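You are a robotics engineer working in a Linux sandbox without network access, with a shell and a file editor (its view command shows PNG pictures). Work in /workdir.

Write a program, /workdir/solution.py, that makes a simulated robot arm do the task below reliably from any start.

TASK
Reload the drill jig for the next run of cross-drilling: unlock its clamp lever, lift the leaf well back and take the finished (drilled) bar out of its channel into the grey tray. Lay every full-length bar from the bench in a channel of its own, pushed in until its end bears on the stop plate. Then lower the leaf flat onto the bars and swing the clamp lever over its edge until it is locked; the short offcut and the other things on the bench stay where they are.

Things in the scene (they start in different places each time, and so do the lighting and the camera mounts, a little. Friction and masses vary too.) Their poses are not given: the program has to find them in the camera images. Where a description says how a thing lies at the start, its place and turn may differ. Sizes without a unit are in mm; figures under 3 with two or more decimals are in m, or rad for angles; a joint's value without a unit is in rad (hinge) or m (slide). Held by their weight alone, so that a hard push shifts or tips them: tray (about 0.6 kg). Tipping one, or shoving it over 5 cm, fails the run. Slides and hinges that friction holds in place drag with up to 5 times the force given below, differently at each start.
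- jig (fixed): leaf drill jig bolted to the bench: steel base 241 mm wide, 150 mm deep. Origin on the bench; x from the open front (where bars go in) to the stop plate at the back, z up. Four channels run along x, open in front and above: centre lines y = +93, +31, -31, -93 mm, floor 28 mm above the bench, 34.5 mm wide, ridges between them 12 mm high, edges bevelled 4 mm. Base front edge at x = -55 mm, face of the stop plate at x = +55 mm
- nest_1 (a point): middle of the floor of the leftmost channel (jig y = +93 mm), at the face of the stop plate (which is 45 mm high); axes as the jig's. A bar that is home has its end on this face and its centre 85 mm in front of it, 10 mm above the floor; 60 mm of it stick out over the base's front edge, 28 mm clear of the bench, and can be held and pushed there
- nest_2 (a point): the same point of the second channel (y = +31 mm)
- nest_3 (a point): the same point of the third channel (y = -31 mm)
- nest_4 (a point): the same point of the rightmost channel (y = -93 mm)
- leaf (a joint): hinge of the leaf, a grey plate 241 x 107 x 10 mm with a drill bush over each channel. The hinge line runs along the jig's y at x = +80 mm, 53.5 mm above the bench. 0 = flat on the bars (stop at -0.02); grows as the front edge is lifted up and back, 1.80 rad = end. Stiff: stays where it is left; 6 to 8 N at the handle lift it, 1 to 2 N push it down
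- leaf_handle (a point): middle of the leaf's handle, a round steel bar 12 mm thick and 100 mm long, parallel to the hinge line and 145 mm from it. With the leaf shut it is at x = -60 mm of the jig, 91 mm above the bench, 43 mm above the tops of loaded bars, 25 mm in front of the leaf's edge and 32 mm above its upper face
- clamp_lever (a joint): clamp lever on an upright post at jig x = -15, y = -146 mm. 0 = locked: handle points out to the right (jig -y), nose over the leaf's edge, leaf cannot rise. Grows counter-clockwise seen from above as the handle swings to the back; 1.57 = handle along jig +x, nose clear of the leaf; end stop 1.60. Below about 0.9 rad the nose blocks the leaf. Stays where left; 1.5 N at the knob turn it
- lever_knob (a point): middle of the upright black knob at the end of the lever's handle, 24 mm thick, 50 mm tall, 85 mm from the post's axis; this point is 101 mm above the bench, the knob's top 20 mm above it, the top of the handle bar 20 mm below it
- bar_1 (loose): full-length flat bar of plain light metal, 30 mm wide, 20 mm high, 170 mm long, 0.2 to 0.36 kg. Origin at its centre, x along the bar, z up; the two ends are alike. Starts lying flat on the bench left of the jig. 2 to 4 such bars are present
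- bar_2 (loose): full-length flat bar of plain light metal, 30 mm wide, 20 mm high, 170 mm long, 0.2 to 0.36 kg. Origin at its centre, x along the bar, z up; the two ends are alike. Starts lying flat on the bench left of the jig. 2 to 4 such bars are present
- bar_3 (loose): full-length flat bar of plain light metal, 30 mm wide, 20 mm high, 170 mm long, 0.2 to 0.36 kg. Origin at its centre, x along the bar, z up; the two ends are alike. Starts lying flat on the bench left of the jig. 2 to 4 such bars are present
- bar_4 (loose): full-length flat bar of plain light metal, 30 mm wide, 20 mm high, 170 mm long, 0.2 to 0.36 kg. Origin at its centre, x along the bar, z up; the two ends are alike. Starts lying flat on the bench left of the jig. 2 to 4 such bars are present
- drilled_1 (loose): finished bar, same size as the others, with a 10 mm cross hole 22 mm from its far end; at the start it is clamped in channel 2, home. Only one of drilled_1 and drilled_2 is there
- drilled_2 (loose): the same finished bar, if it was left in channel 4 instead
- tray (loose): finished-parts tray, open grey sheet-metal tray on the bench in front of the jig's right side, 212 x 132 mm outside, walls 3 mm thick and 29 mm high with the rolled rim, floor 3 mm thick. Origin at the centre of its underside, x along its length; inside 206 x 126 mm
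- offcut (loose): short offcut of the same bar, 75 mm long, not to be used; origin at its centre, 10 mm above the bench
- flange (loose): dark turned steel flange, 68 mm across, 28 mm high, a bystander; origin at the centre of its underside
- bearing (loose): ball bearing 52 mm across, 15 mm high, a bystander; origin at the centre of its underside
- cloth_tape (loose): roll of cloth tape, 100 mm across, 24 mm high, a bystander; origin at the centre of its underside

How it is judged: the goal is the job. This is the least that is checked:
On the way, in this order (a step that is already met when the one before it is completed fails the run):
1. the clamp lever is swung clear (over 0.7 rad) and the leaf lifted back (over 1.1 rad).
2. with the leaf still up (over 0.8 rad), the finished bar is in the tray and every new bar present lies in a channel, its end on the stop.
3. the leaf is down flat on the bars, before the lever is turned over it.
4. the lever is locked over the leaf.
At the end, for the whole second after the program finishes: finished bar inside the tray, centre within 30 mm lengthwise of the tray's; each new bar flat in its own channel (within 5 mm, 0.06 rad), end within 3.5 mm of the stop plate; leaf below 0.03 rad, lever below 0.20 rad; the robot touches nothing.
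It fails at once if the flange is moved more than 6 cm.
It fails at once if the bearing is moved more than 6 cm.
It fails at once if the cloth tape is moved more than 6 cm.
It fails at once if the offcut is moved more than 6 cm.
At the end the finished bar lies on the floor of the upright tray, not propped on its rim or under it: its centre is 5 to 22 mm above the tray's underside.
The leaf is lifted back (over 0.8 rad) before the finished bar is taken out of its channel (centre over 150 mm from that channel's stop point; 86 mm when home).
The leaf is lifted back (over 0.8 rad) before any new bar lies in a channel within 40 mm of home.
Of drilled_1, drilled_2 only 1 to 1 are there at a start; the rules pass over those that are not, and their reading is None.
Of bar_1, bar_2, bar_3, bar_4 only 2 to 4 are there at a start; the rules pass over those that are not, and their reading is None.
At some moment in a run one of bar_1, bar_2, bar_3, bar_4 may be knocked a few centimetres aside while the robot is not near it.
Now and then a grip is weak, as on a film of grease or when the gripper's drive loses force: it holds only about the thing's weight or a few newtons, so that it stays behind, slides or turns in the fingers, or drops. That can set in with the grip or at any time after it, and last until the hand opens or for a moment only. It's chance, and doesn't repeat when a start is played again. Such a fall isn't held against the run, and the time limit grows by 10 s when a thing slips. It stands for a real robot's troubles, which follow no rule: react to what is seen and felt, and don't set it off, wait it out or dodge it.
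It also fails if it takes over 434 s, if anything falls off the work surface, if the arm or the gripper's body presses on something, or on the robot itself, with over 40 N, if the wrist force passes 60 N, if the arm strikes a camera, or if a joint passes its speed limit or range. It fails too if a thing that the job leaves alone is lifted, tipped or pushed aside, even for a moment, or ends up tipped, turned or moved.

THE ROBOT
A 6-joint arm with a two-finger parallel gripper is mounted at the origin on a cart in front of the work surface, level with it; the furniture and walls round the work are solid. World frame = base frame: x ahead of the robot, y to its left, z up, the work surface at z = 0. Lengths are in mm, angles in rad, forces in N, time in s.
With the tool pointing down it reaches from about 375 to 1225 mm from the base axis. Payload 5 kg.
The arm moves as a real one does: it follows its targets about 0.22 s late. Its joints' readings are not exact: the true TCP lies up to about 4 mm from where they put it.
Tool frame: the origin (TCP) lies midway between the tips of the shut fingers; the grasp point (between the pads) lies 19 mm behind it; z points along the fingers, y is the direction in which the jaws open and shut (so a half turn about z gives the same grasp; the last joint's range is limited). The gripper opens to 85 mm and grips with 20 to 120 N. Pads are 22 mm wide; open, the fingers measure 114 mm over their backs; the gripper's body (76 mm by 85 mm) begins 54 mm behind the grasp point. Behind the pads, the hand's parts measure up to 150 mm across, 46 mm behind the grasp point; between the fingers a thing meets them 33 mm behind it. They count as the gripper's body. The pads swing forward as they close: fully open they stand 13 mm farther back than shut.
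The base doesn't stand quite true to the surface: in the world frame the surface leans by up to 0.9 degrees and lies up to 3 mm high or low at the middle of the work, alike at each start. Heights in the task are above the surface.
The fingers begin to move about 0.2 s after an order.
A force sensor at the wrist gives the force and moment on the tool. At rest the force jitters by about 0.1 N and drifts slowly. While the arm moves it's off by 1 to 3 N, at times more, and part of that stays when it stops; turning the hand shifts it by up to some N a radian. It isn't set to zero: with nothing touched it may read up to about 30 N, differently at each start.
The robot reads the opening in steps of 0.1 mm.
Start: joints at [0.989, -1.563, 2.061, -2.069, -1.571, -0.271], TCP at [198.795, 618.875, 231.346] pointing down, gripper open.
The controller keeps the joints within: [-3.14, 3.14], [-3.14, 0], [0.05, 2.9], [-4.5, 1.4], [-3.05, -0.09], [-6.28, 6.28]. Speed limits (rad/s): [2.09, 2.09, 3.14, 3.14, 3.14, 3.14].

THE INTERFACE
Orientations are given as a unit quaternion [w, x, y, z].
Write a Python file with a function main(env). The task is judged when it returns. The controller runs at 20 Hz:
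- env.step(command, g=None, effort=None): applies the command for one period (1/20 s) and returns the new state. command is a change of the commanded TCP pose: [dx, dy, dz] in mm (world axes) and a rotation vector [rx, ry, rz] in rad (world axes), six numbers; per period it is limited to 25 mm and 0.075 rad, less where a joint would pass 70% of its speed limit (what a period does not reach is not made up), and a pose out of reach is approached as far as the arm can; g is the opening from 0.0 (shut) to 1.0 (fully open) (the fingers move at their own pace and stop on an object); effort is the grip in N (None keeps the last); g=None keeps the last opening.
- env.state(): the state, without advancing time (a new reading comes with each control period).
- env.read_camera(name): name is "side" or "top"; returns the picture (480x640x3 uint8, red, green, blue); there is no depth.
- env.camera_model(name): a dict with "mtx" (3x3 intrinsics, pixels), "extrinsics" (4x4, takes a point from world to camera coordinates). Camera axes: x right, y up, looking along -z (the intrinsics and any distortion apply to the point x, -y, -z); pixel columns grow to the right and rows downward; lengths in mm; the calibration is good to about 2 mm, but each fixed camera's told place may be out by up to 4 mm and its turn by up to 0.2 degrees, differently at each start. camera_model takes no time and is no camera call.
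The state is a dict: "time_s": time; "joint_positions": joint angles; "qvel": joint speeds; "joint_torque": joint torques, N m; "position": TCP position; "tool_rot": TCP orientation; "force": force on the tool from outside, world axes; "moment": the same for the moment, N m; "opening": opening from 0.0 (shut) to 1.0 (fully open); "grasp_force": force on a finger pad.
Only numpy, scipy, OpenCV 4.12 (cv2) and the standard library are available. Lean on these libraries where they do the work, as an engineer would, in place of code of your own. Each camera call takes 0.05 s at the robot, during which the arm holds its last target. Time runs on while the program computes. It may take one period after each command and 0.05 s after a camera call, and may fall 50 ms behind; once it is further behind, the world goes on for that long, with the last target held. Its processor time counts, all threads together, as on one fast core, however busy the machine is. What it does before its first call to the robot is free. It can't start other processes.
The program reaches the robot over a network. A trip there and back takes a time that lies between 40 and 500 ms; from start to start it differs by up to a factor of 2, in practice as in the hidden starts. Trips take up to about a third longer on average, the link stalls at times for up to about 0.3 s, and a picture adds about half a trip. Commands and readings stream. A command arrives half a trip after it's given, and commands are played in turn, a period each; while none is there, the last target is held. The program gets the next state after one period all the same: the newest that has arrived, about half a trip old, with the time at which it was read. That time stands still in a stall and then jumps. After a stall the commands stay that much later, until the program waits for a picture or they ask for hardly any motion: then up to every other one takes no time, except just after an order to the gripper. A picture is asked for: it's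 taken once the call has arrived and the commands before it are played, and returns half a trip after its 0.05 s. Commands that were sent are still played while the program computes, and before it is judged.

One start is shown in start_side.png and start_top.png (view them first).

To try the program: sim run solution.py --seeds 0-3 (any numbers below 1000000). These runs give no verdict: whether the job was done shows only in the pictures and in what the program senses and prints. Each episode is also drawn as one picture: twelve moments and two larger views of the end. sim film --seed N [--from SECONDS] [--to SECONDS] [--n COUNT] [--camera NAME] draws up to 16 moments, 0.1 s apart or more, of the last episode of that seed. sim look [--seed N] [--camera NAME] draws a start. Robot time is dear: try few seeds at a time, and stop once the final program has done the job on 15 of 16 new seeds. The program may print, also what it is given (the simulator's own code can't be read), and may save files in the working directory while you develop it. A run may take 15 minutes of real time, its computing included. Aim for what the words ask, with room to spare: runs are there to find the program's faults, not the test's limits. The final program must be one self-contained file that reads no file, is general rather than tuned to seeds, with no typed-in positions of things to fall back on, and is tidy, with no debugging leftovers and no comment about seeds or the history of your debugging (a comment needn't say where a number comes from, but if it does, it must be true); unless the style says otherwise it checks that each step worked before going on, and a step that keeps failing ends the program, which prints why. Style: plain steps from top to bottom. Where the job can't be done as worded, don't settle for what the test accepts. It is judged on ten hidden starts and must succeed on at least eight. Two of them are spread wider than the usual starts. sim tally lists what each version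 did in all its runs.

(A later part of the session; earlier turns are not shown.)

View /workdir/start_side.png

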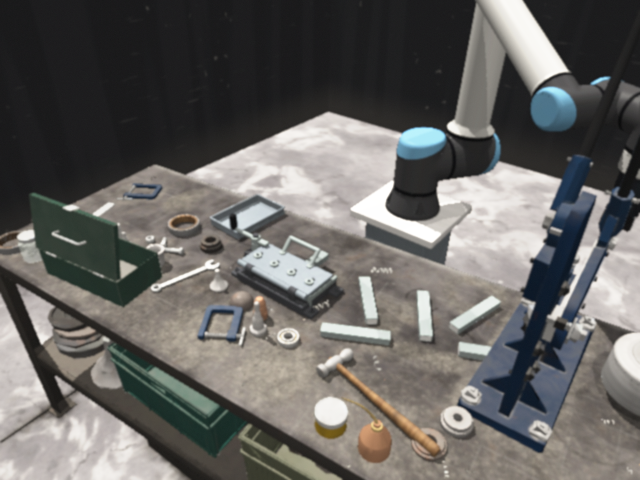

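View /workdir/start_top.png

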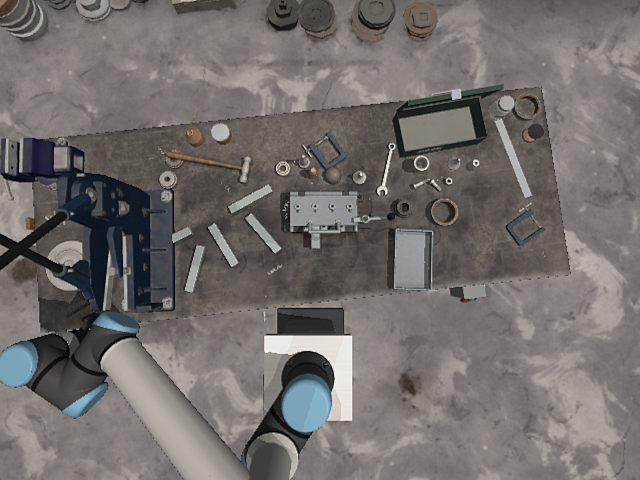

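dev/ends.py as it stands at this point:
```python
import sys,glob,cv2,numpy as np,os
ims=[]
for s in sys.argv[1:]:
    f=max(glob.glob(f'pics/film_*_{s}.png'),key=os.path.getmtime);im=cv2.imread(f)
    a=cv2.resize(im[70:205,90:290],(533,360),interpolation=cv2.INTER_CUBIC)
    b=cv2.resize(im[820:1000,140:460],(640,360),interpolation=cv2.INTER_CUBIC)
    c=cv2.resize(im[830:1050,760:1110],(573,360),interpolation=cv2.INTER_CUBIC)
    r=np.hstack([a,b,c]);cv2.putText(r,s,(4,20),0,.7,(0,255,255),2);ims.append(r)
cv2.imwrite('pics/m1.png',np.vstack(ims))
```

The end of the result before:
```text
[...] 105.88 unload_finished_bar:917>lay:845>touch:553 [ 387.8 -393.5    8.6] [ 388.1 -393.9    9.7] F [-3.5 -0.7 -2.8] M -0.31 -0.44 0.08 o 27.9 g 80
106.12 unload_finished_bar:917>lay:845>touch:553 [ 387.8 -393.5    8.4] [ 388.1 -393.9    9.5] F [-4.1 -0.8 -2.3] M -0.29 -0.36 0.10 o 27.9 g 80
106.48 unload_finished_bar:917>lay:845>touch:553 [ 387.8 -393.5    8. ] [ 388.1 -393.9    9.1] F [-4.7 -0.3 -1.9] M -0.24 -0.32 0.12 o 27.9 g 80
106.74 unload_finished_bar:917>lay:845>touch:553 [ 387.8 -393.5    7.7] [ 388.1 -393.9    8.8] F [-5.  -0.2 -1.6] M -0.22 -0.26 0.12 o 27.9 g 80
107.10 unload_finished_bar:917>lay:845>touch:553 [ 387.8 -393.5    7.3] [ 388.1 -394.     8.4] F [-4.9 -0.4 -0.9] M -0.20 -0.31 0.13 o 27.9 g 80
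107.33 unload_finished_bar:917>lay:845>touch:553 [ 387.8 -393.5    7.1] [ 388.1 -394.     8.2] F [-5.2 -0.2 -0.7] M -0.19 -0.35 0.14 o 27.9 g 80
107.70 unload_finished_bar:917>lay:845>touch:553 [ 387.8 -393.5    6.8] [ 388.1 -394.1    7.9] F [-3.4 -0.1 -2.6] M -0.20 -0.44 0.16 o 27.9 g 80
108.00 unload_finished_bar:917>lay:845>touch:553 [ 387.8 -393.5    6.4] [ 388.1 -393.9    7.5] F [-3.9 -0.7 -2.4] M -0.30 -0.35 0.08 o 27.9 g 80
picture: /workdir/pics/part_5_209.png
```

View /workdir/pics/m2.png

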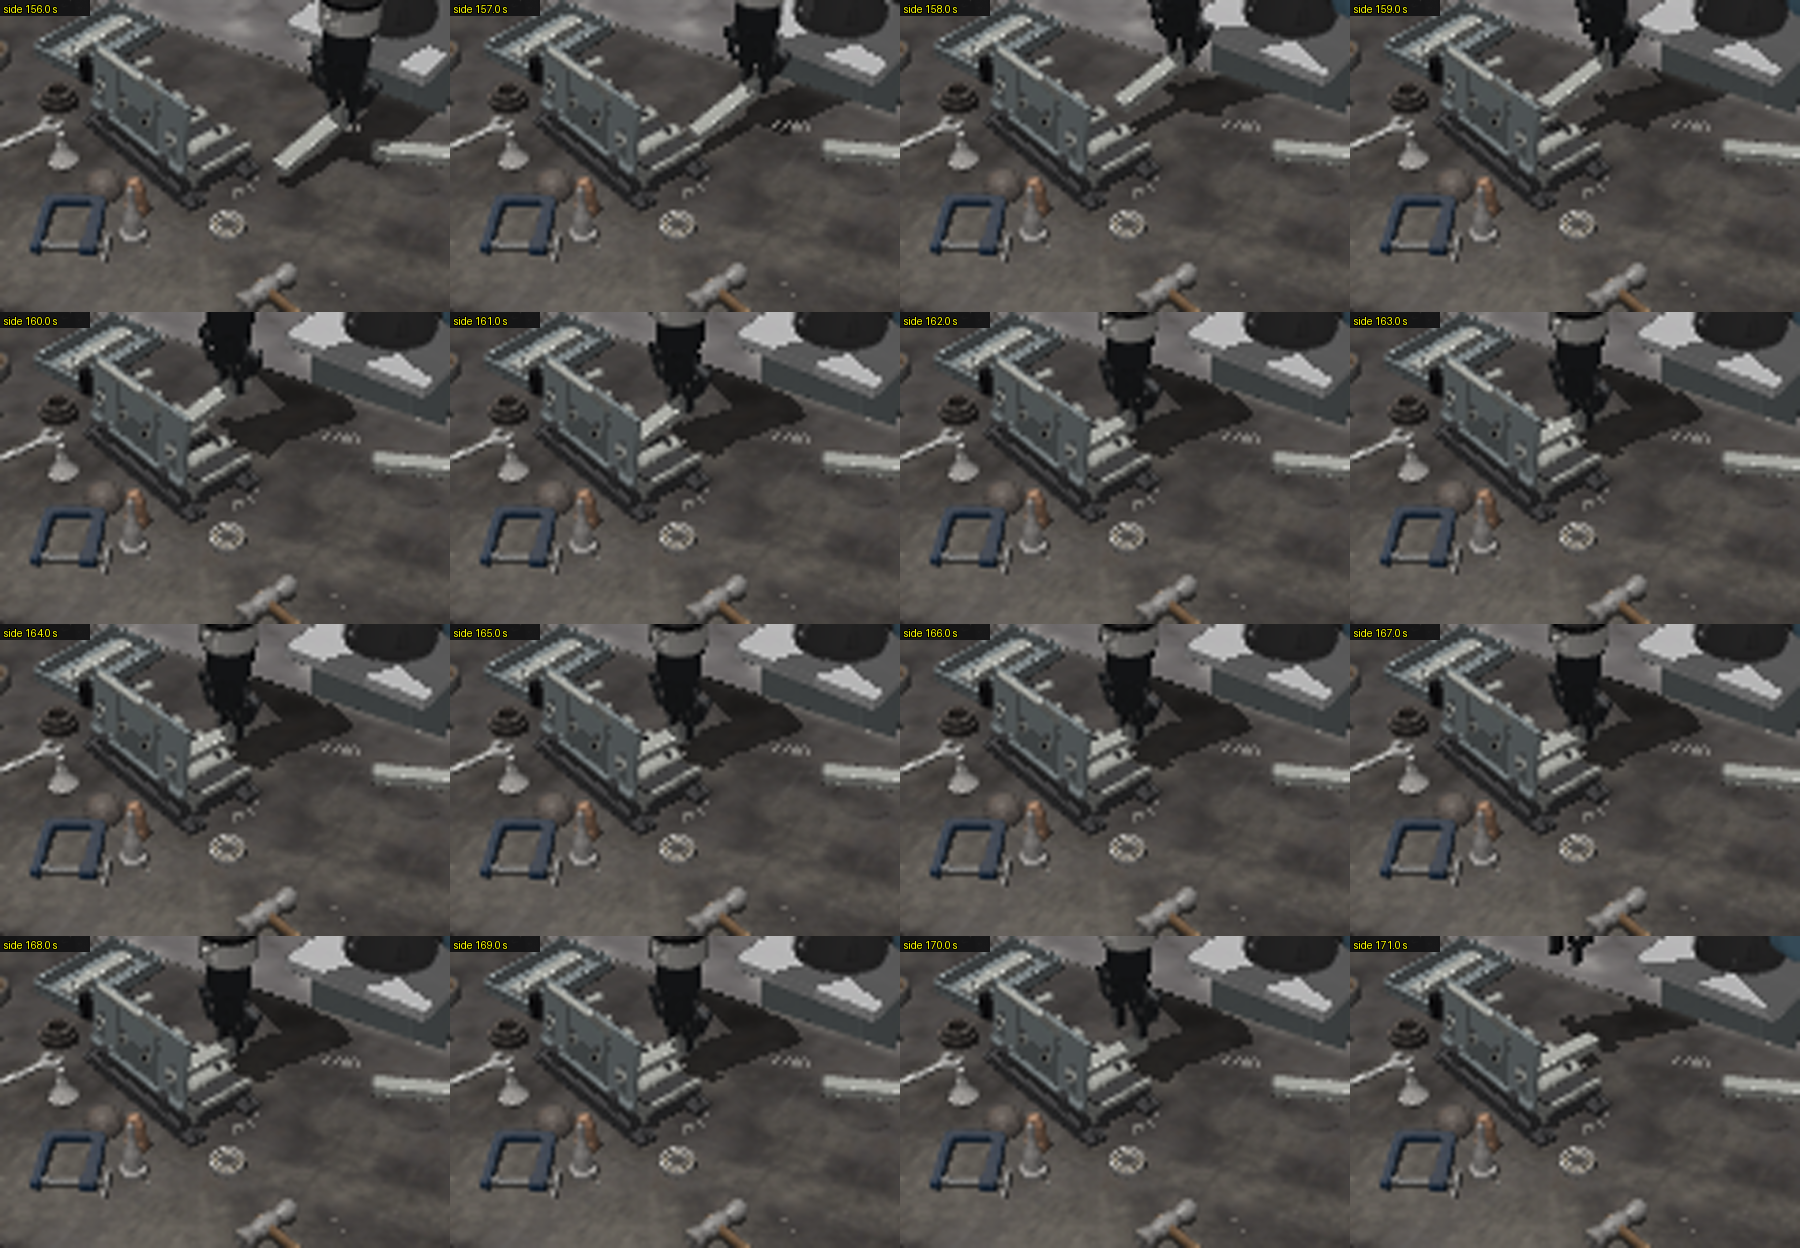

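```bash
cd /workdir && sed -n '15,48p;748,945p' solution.py; python3 - <<'E'
import ast,re
s=open('/workdir/solution.py').read();t=ast.parse(s)
names=[n.name for n in ast.walk(t) if isinstance(n,(ast.FunctionDef,ast.ClassDef))]+re.findall(r'\b[A-Z][A-Z_]{2,}\b',s)+re.findall(r'self\.(\w+)',s)
print('unused:',[n for n in set(names) if len(re.findall(r'\b'+n+r'\b',s))<2])
E
```

```text
# The jig, in its own frame, and the parts.
CHANNELS = (93.0, 31.0, -31.0, -93.0)
FLOOR_Z, RIDGE_Z = 28.0, 40.0
FRONT_X = -55.0
HOME_X = -30.0                              # centre of a bar that bears on the stop plate
HINGE = np.array([80.0, 53.5])              # x, z
HANDLE_ARM, HANDLE_RISE, HANDLE_THICK = 145.0, 0.262, 12.0
POST = np.array([-15.0, -146.0])
LEVER_ARM, KNOB_Z, KNOB_THICK = 85.0, 101.0, 24.0
BAR_LENGTH, BAR_WIDTH, BAR_HEIGHT = 170.0, 30.0, 20.0
TRAY_FLOOR_Z, TRAY_RIM_Z = 3.0, 29.0

# The robot and its mounting.
PERIOD = 0.05
FULL_OPENING = 85.0
PAD_HALF = 11.0
FINGER_THICK = 14.5
SENSOR_HEIGHT = 0.29                        # m from the pads to the wrist sensor
MIN_REACH = 375.0
BENCH_PLANE = np.array([0.008, -0.002, -8.0])   # the surface against the robot's base: z = a x + b y + c
LOOKOUT = np.array([230.0, -400.0, 200.0])      # here the arm hides nothing from the cameras
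UP = np.array([0.0, 0.0, 1.0])

# How the job is done.
LEAF_OPEN, LEAF_AJAR = 1.45, 0.07
LEVER_OPEN, LEVER_LOCKED = 1.50, 0.03
GRIP_OFFSET = 50.0                          # bars are held this far behind their centre
GRIP_Z = 6.0                                # fingertips above a bar's underside
CARRY_Z = 54.0                              # underside of a carried bar
RELEASE_Z = 30.0                            # fingertips when letting go of a bar that has slipped
SAFE_Z = 150.0                              # fingertips of the empty hand on its way
SHORT_OF_HOME = 9.0                         # bars are laid this far out and then pushed in
TRIES = 5


# ---------------------------------------------------------------- the bars

class HeldBar:
    """A bar in the hand. Used in a with block, which lets go of it after any setback.

    A bar can droop in the fingers without that being felt, but no lower than the bench. So it is
    carried low, and only lifted, by the height of the obstacle, just before it crosses the jig or the tray's rim.
    """

    def __init__(self, arm, cell, grip):
        self.arm, self.cell, self.grip = arm, cell, grip
        self.square_zero = self.zero = None     # the empty hand's load: square to the jig, and as it is turned now
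        self.on_edge = False

    def __enter__(self):
        return self

    def __exit__(self, kind, *_):
        if kind is Setback:
            self.let_go(lower=self.cell.in_jig(self.arm.target)[1] > 190)

    def take(self, side_picture=None):
        arm, cell, grip = self.arm, self.cell, self.grip
        self.square_zero = arm.resting_load()
        tips = cell.seen(to_world(grip.pose, (-grip.offset, 0)), grip.z)
        arm.fingers(grip.opening, wait=False)
        travel(arm, cell, tips, cell.yaw + wrap(grip.pose[2] - cell.yaw))
        if side_picture and has_moved(side_picture, arm.picture("side"), grip.pose):
            cell.knocked = True
            raise Setback("the bar has been knocked aside")
        arm.move(tips + 24 * UP, speed=200, settle=False)
        arm.move(tips, speed=35, limit=8)
        self.zero = arm.resting_load()
        if abs(arm.yaw - cell.yaw) < 0.2:
            self.square_zero = self.zero
        self.on_edge = arm.grip(80, BAR_WIDTH, BAR_HEIGHT) == BAR_HEIGHT
        arm.move(tips + (CARRY_Z + GRIP_Z - grip.z + 10 * (not grip.level)) * UP, speed=70, limit=30, zero=self.zero)
        if grip.level:
            self.check_balance()

    def carry(self, xy, yaw=None, z=None, speed=170.0, limit=8.0, **options):
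        """Move the bar's centre to a place that the camera gave, and its underside to height z."""
        z = self.cell.in_jig(self.arm.target)[2] if z is None else z + GRIP_Z
        self.arm.move(self.cell.seen(xy, z), yaw, speed, self.grip.offset, limit=limit, **options)
        if yaw is not None:
            self.zero = self.square_zero

    def carry_in_jig(self, x, y, yaw=None, **options):
        self.carry(to_world(self.cell.jig, (x, y)), yaw, **options)

    def before_channel(self, y):
        """The jig x for the bar's centre that keeps it as clear of the jig as the arm's reach allows."""
        for x in np.arange(-150.0, HOME_X - 15):
            if np.hypot(*self.cell.at(x - self.grip.offset, y, 0)[:2]) > MIN_REACH:
                break
        return x

    def bring_over_channel(self, y):
        """From the left of the jig, along its front if the arm's reach leaves room there, and in."""
        x = max(self.before_channel(on_the_way) for on_the_way in np.linspace(180, y, 6))
        self.carry_in_jig(x, 180, settle=False)
        if x + BAR_LENGTH / 2 < FRONT_X - 4:
            self.carry_in_jig(x, y, settle=False)
        self.arm.rise(self.arm.target[2] + RIDGE_Z + 4, speed=100, settle=False)
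        self.carry_in_jig(x, y, settle=False)
        self.carry_in_jig(HOME_X - SHORT_OF_HOME, y, settle=False)

    def draw_from_jig(self):
        """Back the bar off, then edge it sideways: an end that droops into a channel would catch."""
        x, y = to_local(self.cell.jig, self.grip.pose[:2])
        x = min(x, self.before_channel(y))
        self.carry_in_jig(x, y)
        self.carry_in_jig(x, y + 7, speed=12, limit=5)

    def check_balance(self):
        """A bar that sticks out level from the fingers tips them forward with its weight."""
        moment = -SENSOR_HEIGHT * (self.arm.resting_load() - self.zero)[:2] @ rot(self.arm.yaw)
        weight = moment[0] / (self.grip.offset / 1000)
        if not 1.0 < weight < 4.8 or abs(moment[1]) > 0.09:
            raise Setback("the bar has turned in the fingers")

    def check_tip(self, spot):
        """The bar's free end shows beside the arm; it has to be where a level bar would have it."""
        pose = pose_in(self.cell.jig, *spot) + (0, 0, np.pi)
        tip = to_world(pose, (-BAR_LENGTH / 2, 0))
        plan = Plan(self.arm.picture(), CARRY_Z + BAR_HEIGHT, around(tip, 80))
        seen, score = plan.search(rear_end(BAR_OUTLINE), pose[2] + np.array([-0.1, 0, 0.1]), 1)[0]
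        miss = np.hypot(*to_world(seen, (-BAR_LENGTH / 2, 0)) - tip)
        if score > 0.75 and 7.5 < miss < 45:
            raise Setback("the bar sits %.0f mm off in the fingers" % miss)

    def lay(self, z, feel):
        """Lower the bar to height z, feeling for the last few mm until it rests, and let go."""
        arm = self.arm
        height = self.cell.in_jig(arm.target)[2] - GRIP_Z
        arm.move(arm.target - (height - z - feel) * UP, speed=40, limit=15)
        contact = arm.touch(-UP, feel + 4, 3, 0.8)
        if contact is None:
            raise Setback("the bar does not come to rest")
        arm.move(contact + UP, settle=False)
        arm.fingers(44)

    def let_go(self, lower):
        """Release a bar whose seat in the fingers is unknown; where there is room, lower it first."""
        arm = self.arm
        spare = self.cell.in_jig(arm.target)[2] - RELEASE_Z
        arm.wait(0.6)
        if lower and arm.held and arm.opening > BAR_HEIGHT / 2 and spare > 0:
            arm.held = arm.opening, 0
            with suppress(Setback):     # then it rests on something, or has dropped
                arm.move(arm.target - spare * UP, speed=25, limit=12)
        arm.fingers(max(44, self.grip.opening))

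    def put_on_bench(self, spot):
        """Put a bar that was not lying flat down in a clear place, to be picked up afresh."""
        self.carry_in_jig(*spot, settle=False)
        self.carry_in_jig(*spot, self.cell.yaw)
        if self.on_edge:
            self.carry_in_jig(*spot, z=34, speed=40)
            self.arm.roll(0.85)
            self.arm.fingers(50)
            self.arm.rise(self.arm.target[2] + 50)
            self.arm.roll(-0.85)
        else:
            self.let_go(lower=True)


def find_finished_bar(arm, cell):
    """After a setback: the grip for the next try, or None if the bar lies in the tray."""
    picture = look(arm, cell)
    for channel, short in bars_in_channels(picture, cell.jig).items():
        return channel_grip(cell, channel, short)
    plan = bench_plan(picture)
    cell.place_tray(plan, find_tray(picture, cell.jig))
    taken = ~cell.unloading_side | cell.off_bench | cell.base | cell.tall
    found = [pose for pose, score in plan.search(BAR_OUTLINE, np.arange(0, np.pi, 0.06), 14, taken)
             if score > 0.4 and plan.share(cell.base, pose, -80, 80) < 0.1 and is_drilled(plan, pose)]
    new_bars = [pose for pose in plain_bars(plan, cell.tall) if to_local(cell.jig, pose[:2])[1] > 100]
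    found = found or obscure_bars(plan, taken | cell.clutter | cell.covered(plan, new_bars, [], 6))
    if not found:
        raise Setback("the finished bar is not to be seen")
    corners = to_local(cell.tray, to_world(found[0], [(x, y) for x in (-85, 85) for y in (-15, 15)]))
    return None if (np.abs(corners) < (100, 66)).all() else choose_grip(cell, plan, found[:1])[0]


def unload_finished_bar(arm, cell):
    known = [channel_grip(cell, cell.finished_channel, 0)]

    def step():
        grip = known.pop() if known else find_finished_bar(arm, cell)
        if grip is None:
            return True
        with HeldBar(arm, cell, grip) as bar:
            bar.take()
            y = to_local(cell.jig, grip.pose[:2])[1]
            if y > -190:            # draw it clear of the jig and pass the lever broadside
                bar.draw_from_jig()
                bar.carry_in_jig(-130, y, cell.yaw + 1.1, settle=False)
                bar.carry_in_jig(-130, -150, settle=False)
                bar.carry_in_jig(-130, -200, z=CARRY_Z + TRAY_RIM_Z + 4, settle=False)
            bar.carry(cell.tray[:2], cell.tray[2])
            if not grip.level:
                bar.let_go(lower=True)
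                raise Setback("it was not held level, so it needs another look")
            bar.check_balance()
            bar.lay(TRAY_FLOOR_Z, feel=6)
        return True

    retry(arm, "unloading the finished bar", step)


def load_bar(arm, cell, grip, spot, channel):
    side_picture = None if cell.knocked else arm.picture("side")
    with HeldBar(arm, cell, grip) as bar:
        bar.take(side_picture)
        if bar.on_edge or not grip.level:
            if to_local(cell.jig, grip.pose[:2])[1] < 190:
                bar.draw_from_jig()
            bar.put_on_bench(spot)
            raise Setback("a bar did not lie flat and was put straight")
        bar.carry_in_jig(*spot, settle=False)
        bar.carry_in_jig(*spot, cell.yaw)
        bar.check_balance()
        bar.check_tip(spot)
        bar.bring_over_channel(CHANNELS[channel])
        bar.lay(FLOOR_Z, feel=3)


def push_home(arm, cell, loaded):
    """Push each bar in with the shut fingertips until it is felt to stop where the finished bar did."""
    home, z = HOME_X - BAR_LENGTH / 2 - PAD_HALF, FLOOR_Z + 7
    arm.fingers(0, wait=False)
    travel(arm, cell, cell.at(home - 20, CHANNELS[max(loaded)], z), cell.yaw)
    for channel in sorted(loaded, reverse=True):
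        y, behind = CHANNELS[channel], home - max(loaded[channel], 0) - 8
        arm.move(cell.at(behind, y, z + 26), settle=False)
        arm.wait(0.2)
unused: ['TM_CCORR', 'main', '__enter__', '__exit__', 'MORPH_TOPHAT', 'BORDER_CONSTANT', 'MORPH_ELLIPSE', 'INTER_LINEAR']
```

```bash
cd /workdir && python3 - <<'E'
s=open('solution.py').read()
a="""    A bar can droop in the fingers without that being felt, but no lower than the bench. So it is
    carried low, and only lifted, by the height of the obstacle, just before it crosses the jig or the tray's rim.
"""
b="""    A bar can droop in the fingers without that being felt, but no lower than the bench. So it is
    carried low, and just before it crosses the jig or the tray's rim it is lifted by their height.
"""
assert a in s
open('solution.py','w').write(s.replace(a,b))
E
md5sum solution.py; sim run solution.py --seeds 300-303; python3 dev/ends.py 300 301 302 303
```

View /workdir/pics/m1.png

```text
b7e4b6ed4f729d1dcbd88368f167ea36  solution.py
seed 300: ran (305.34 s, 6.04 s of it while the program computed)
  peaks (forces smoothed over 0.04 s; joint_speed as a share of its limit): {'wrist_N': 25.38, 'joint_speed': 0.53}
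  printed:
    Done: 4 bars are clamped in the jig.
seed 301: ran (234.71 s, 7.12 s of it while the program computed)
  peaks (forces smoothed over 0.04 s; joint_speed as a share of its limit): {'wrist_N': 22.39, 'joint_speed': 0.53}
  printed:
    Done: 2 bars are clamped in the jig.
seed 302: ran (299.68 s, 9.09 s of it while the program computed)
  peaks (forces smoothed over 0.04 s; joint_speed as a share of its limit): {'wrist_N': 19.86, 'joint_speed': 0.53}
  printed:
    182 s, loading the new bars: the grip gave way
    Done: 3 bars are clamped in the jig.
seed 303: ran (224.47 s, 7.0 s of it while the program computed)
  peaks (forces smoothed over 0.04 s; joint_speed as a share of its limit): {'wrist_N': 23.86, 'joint_speed': 0.52}
  printed:
    Done: 2 bars are clamped in the jig.
seed 300 drawn, picture: /workdir/pics/film_67_300.png
seed 301 drawn, picture: /workdir/pics/film_67_301.png
seed 302 drawn, picture: /workdir/pics/film_67_302.png
seed 303 drawn, picture: /workdir/pics/film_67_303.png
4 run
```

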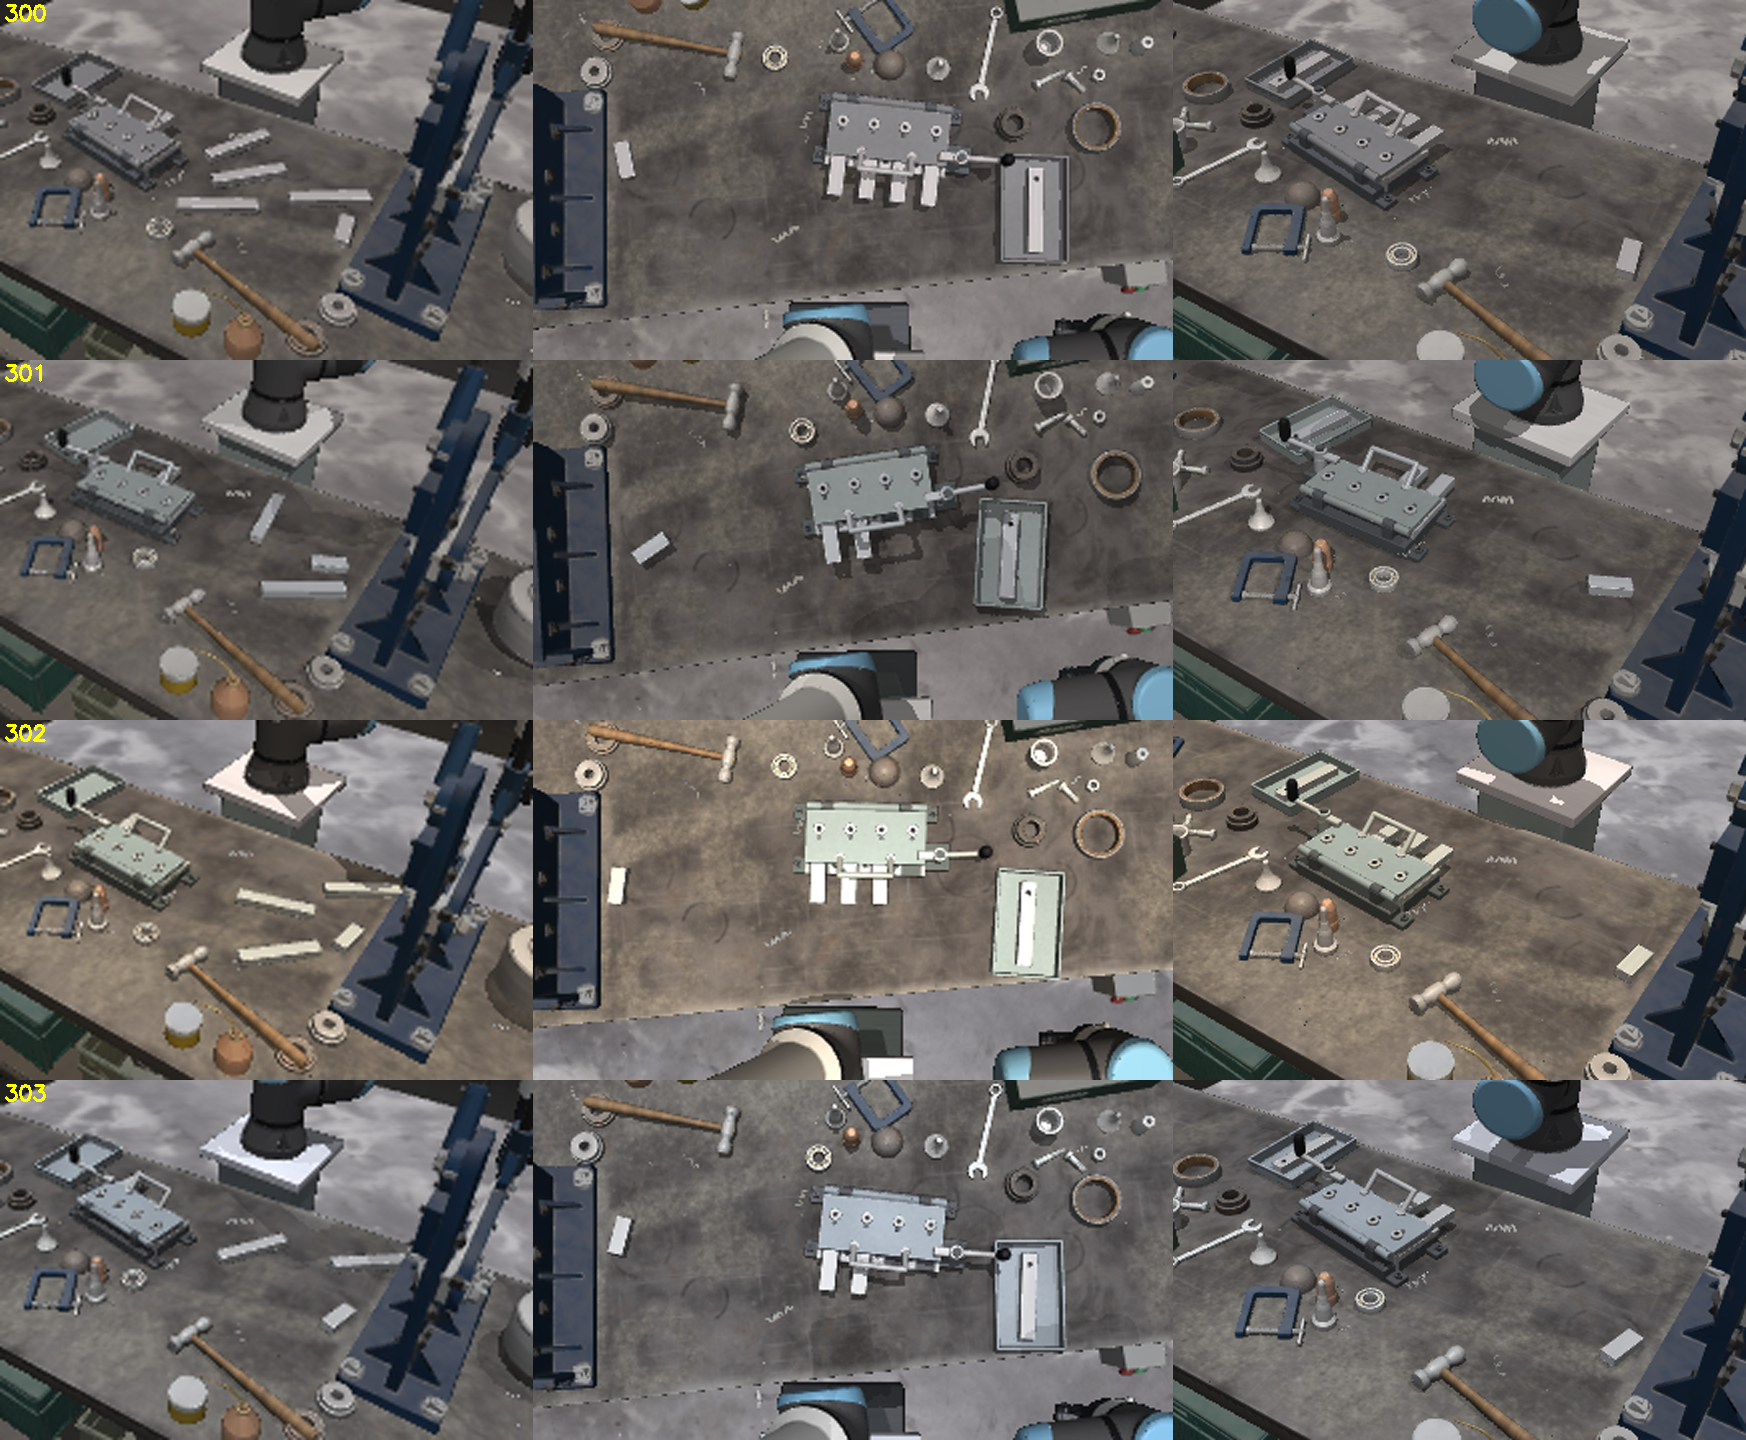

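```bash
cd /workdir && sim run solution.py --seeds 304-307; python3 dev/ends.py 304 305 306 307
```

View /workdir/pics/m1.png

```text
seed 304: ran (231.17 s, 4.81 s of it while the program computed)
  peaks (forces smoothed over 0.04 s; joint_speed as a share of its limit): {'wrist_N': 21.81, 'joint_speed': 0.51}
  printed:
    Done: 2 bars are clamped in the jig.
seed 305: ran (346.9 s, 7.67 s of it while the program computed)
  peaks (forces smoothed over 0.04 s; joint_speed as a share of its limit): {'wrist_N': 23.91, 'joint_speed': 0.53}
  printed:
    144 s, loading the new bars: the grip gave way
    227 s, loading the new bars: the grip gave way
    Done: 4 bars are clamped in the jig.
seed 306: ran (264.92 s, 5.23 s of it while the program computed)
  peaks (forces smoothed over 0.04 s; joint_speed as a share of its limit): {'wrist_N': 22.89, 'joint_speed': 0.53}
  printed:
    Done: 3 bars are clamped in the jig.
seed 307: ran (229.42 s, 6.22 s of it while the program computed)
  peaks (forces smoothed over 0.04 s; joint_speed as a share of its limit): {'wrist_N': 22.78, 'joint_speed': 0.52}
  printed:
    Done: 2 bars are clamped in the jig.
seed 304 drawn, picture: /workdir/pics/film_71_304.png
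seed 305 drawn, picture: /workdir/pics/film_71_305.png
seed 306 drawn, picture: /workdir/pics/film_71_306.png
seed 307 drawn, picture: /workdir/pics/film_71_307.png
4 run
```

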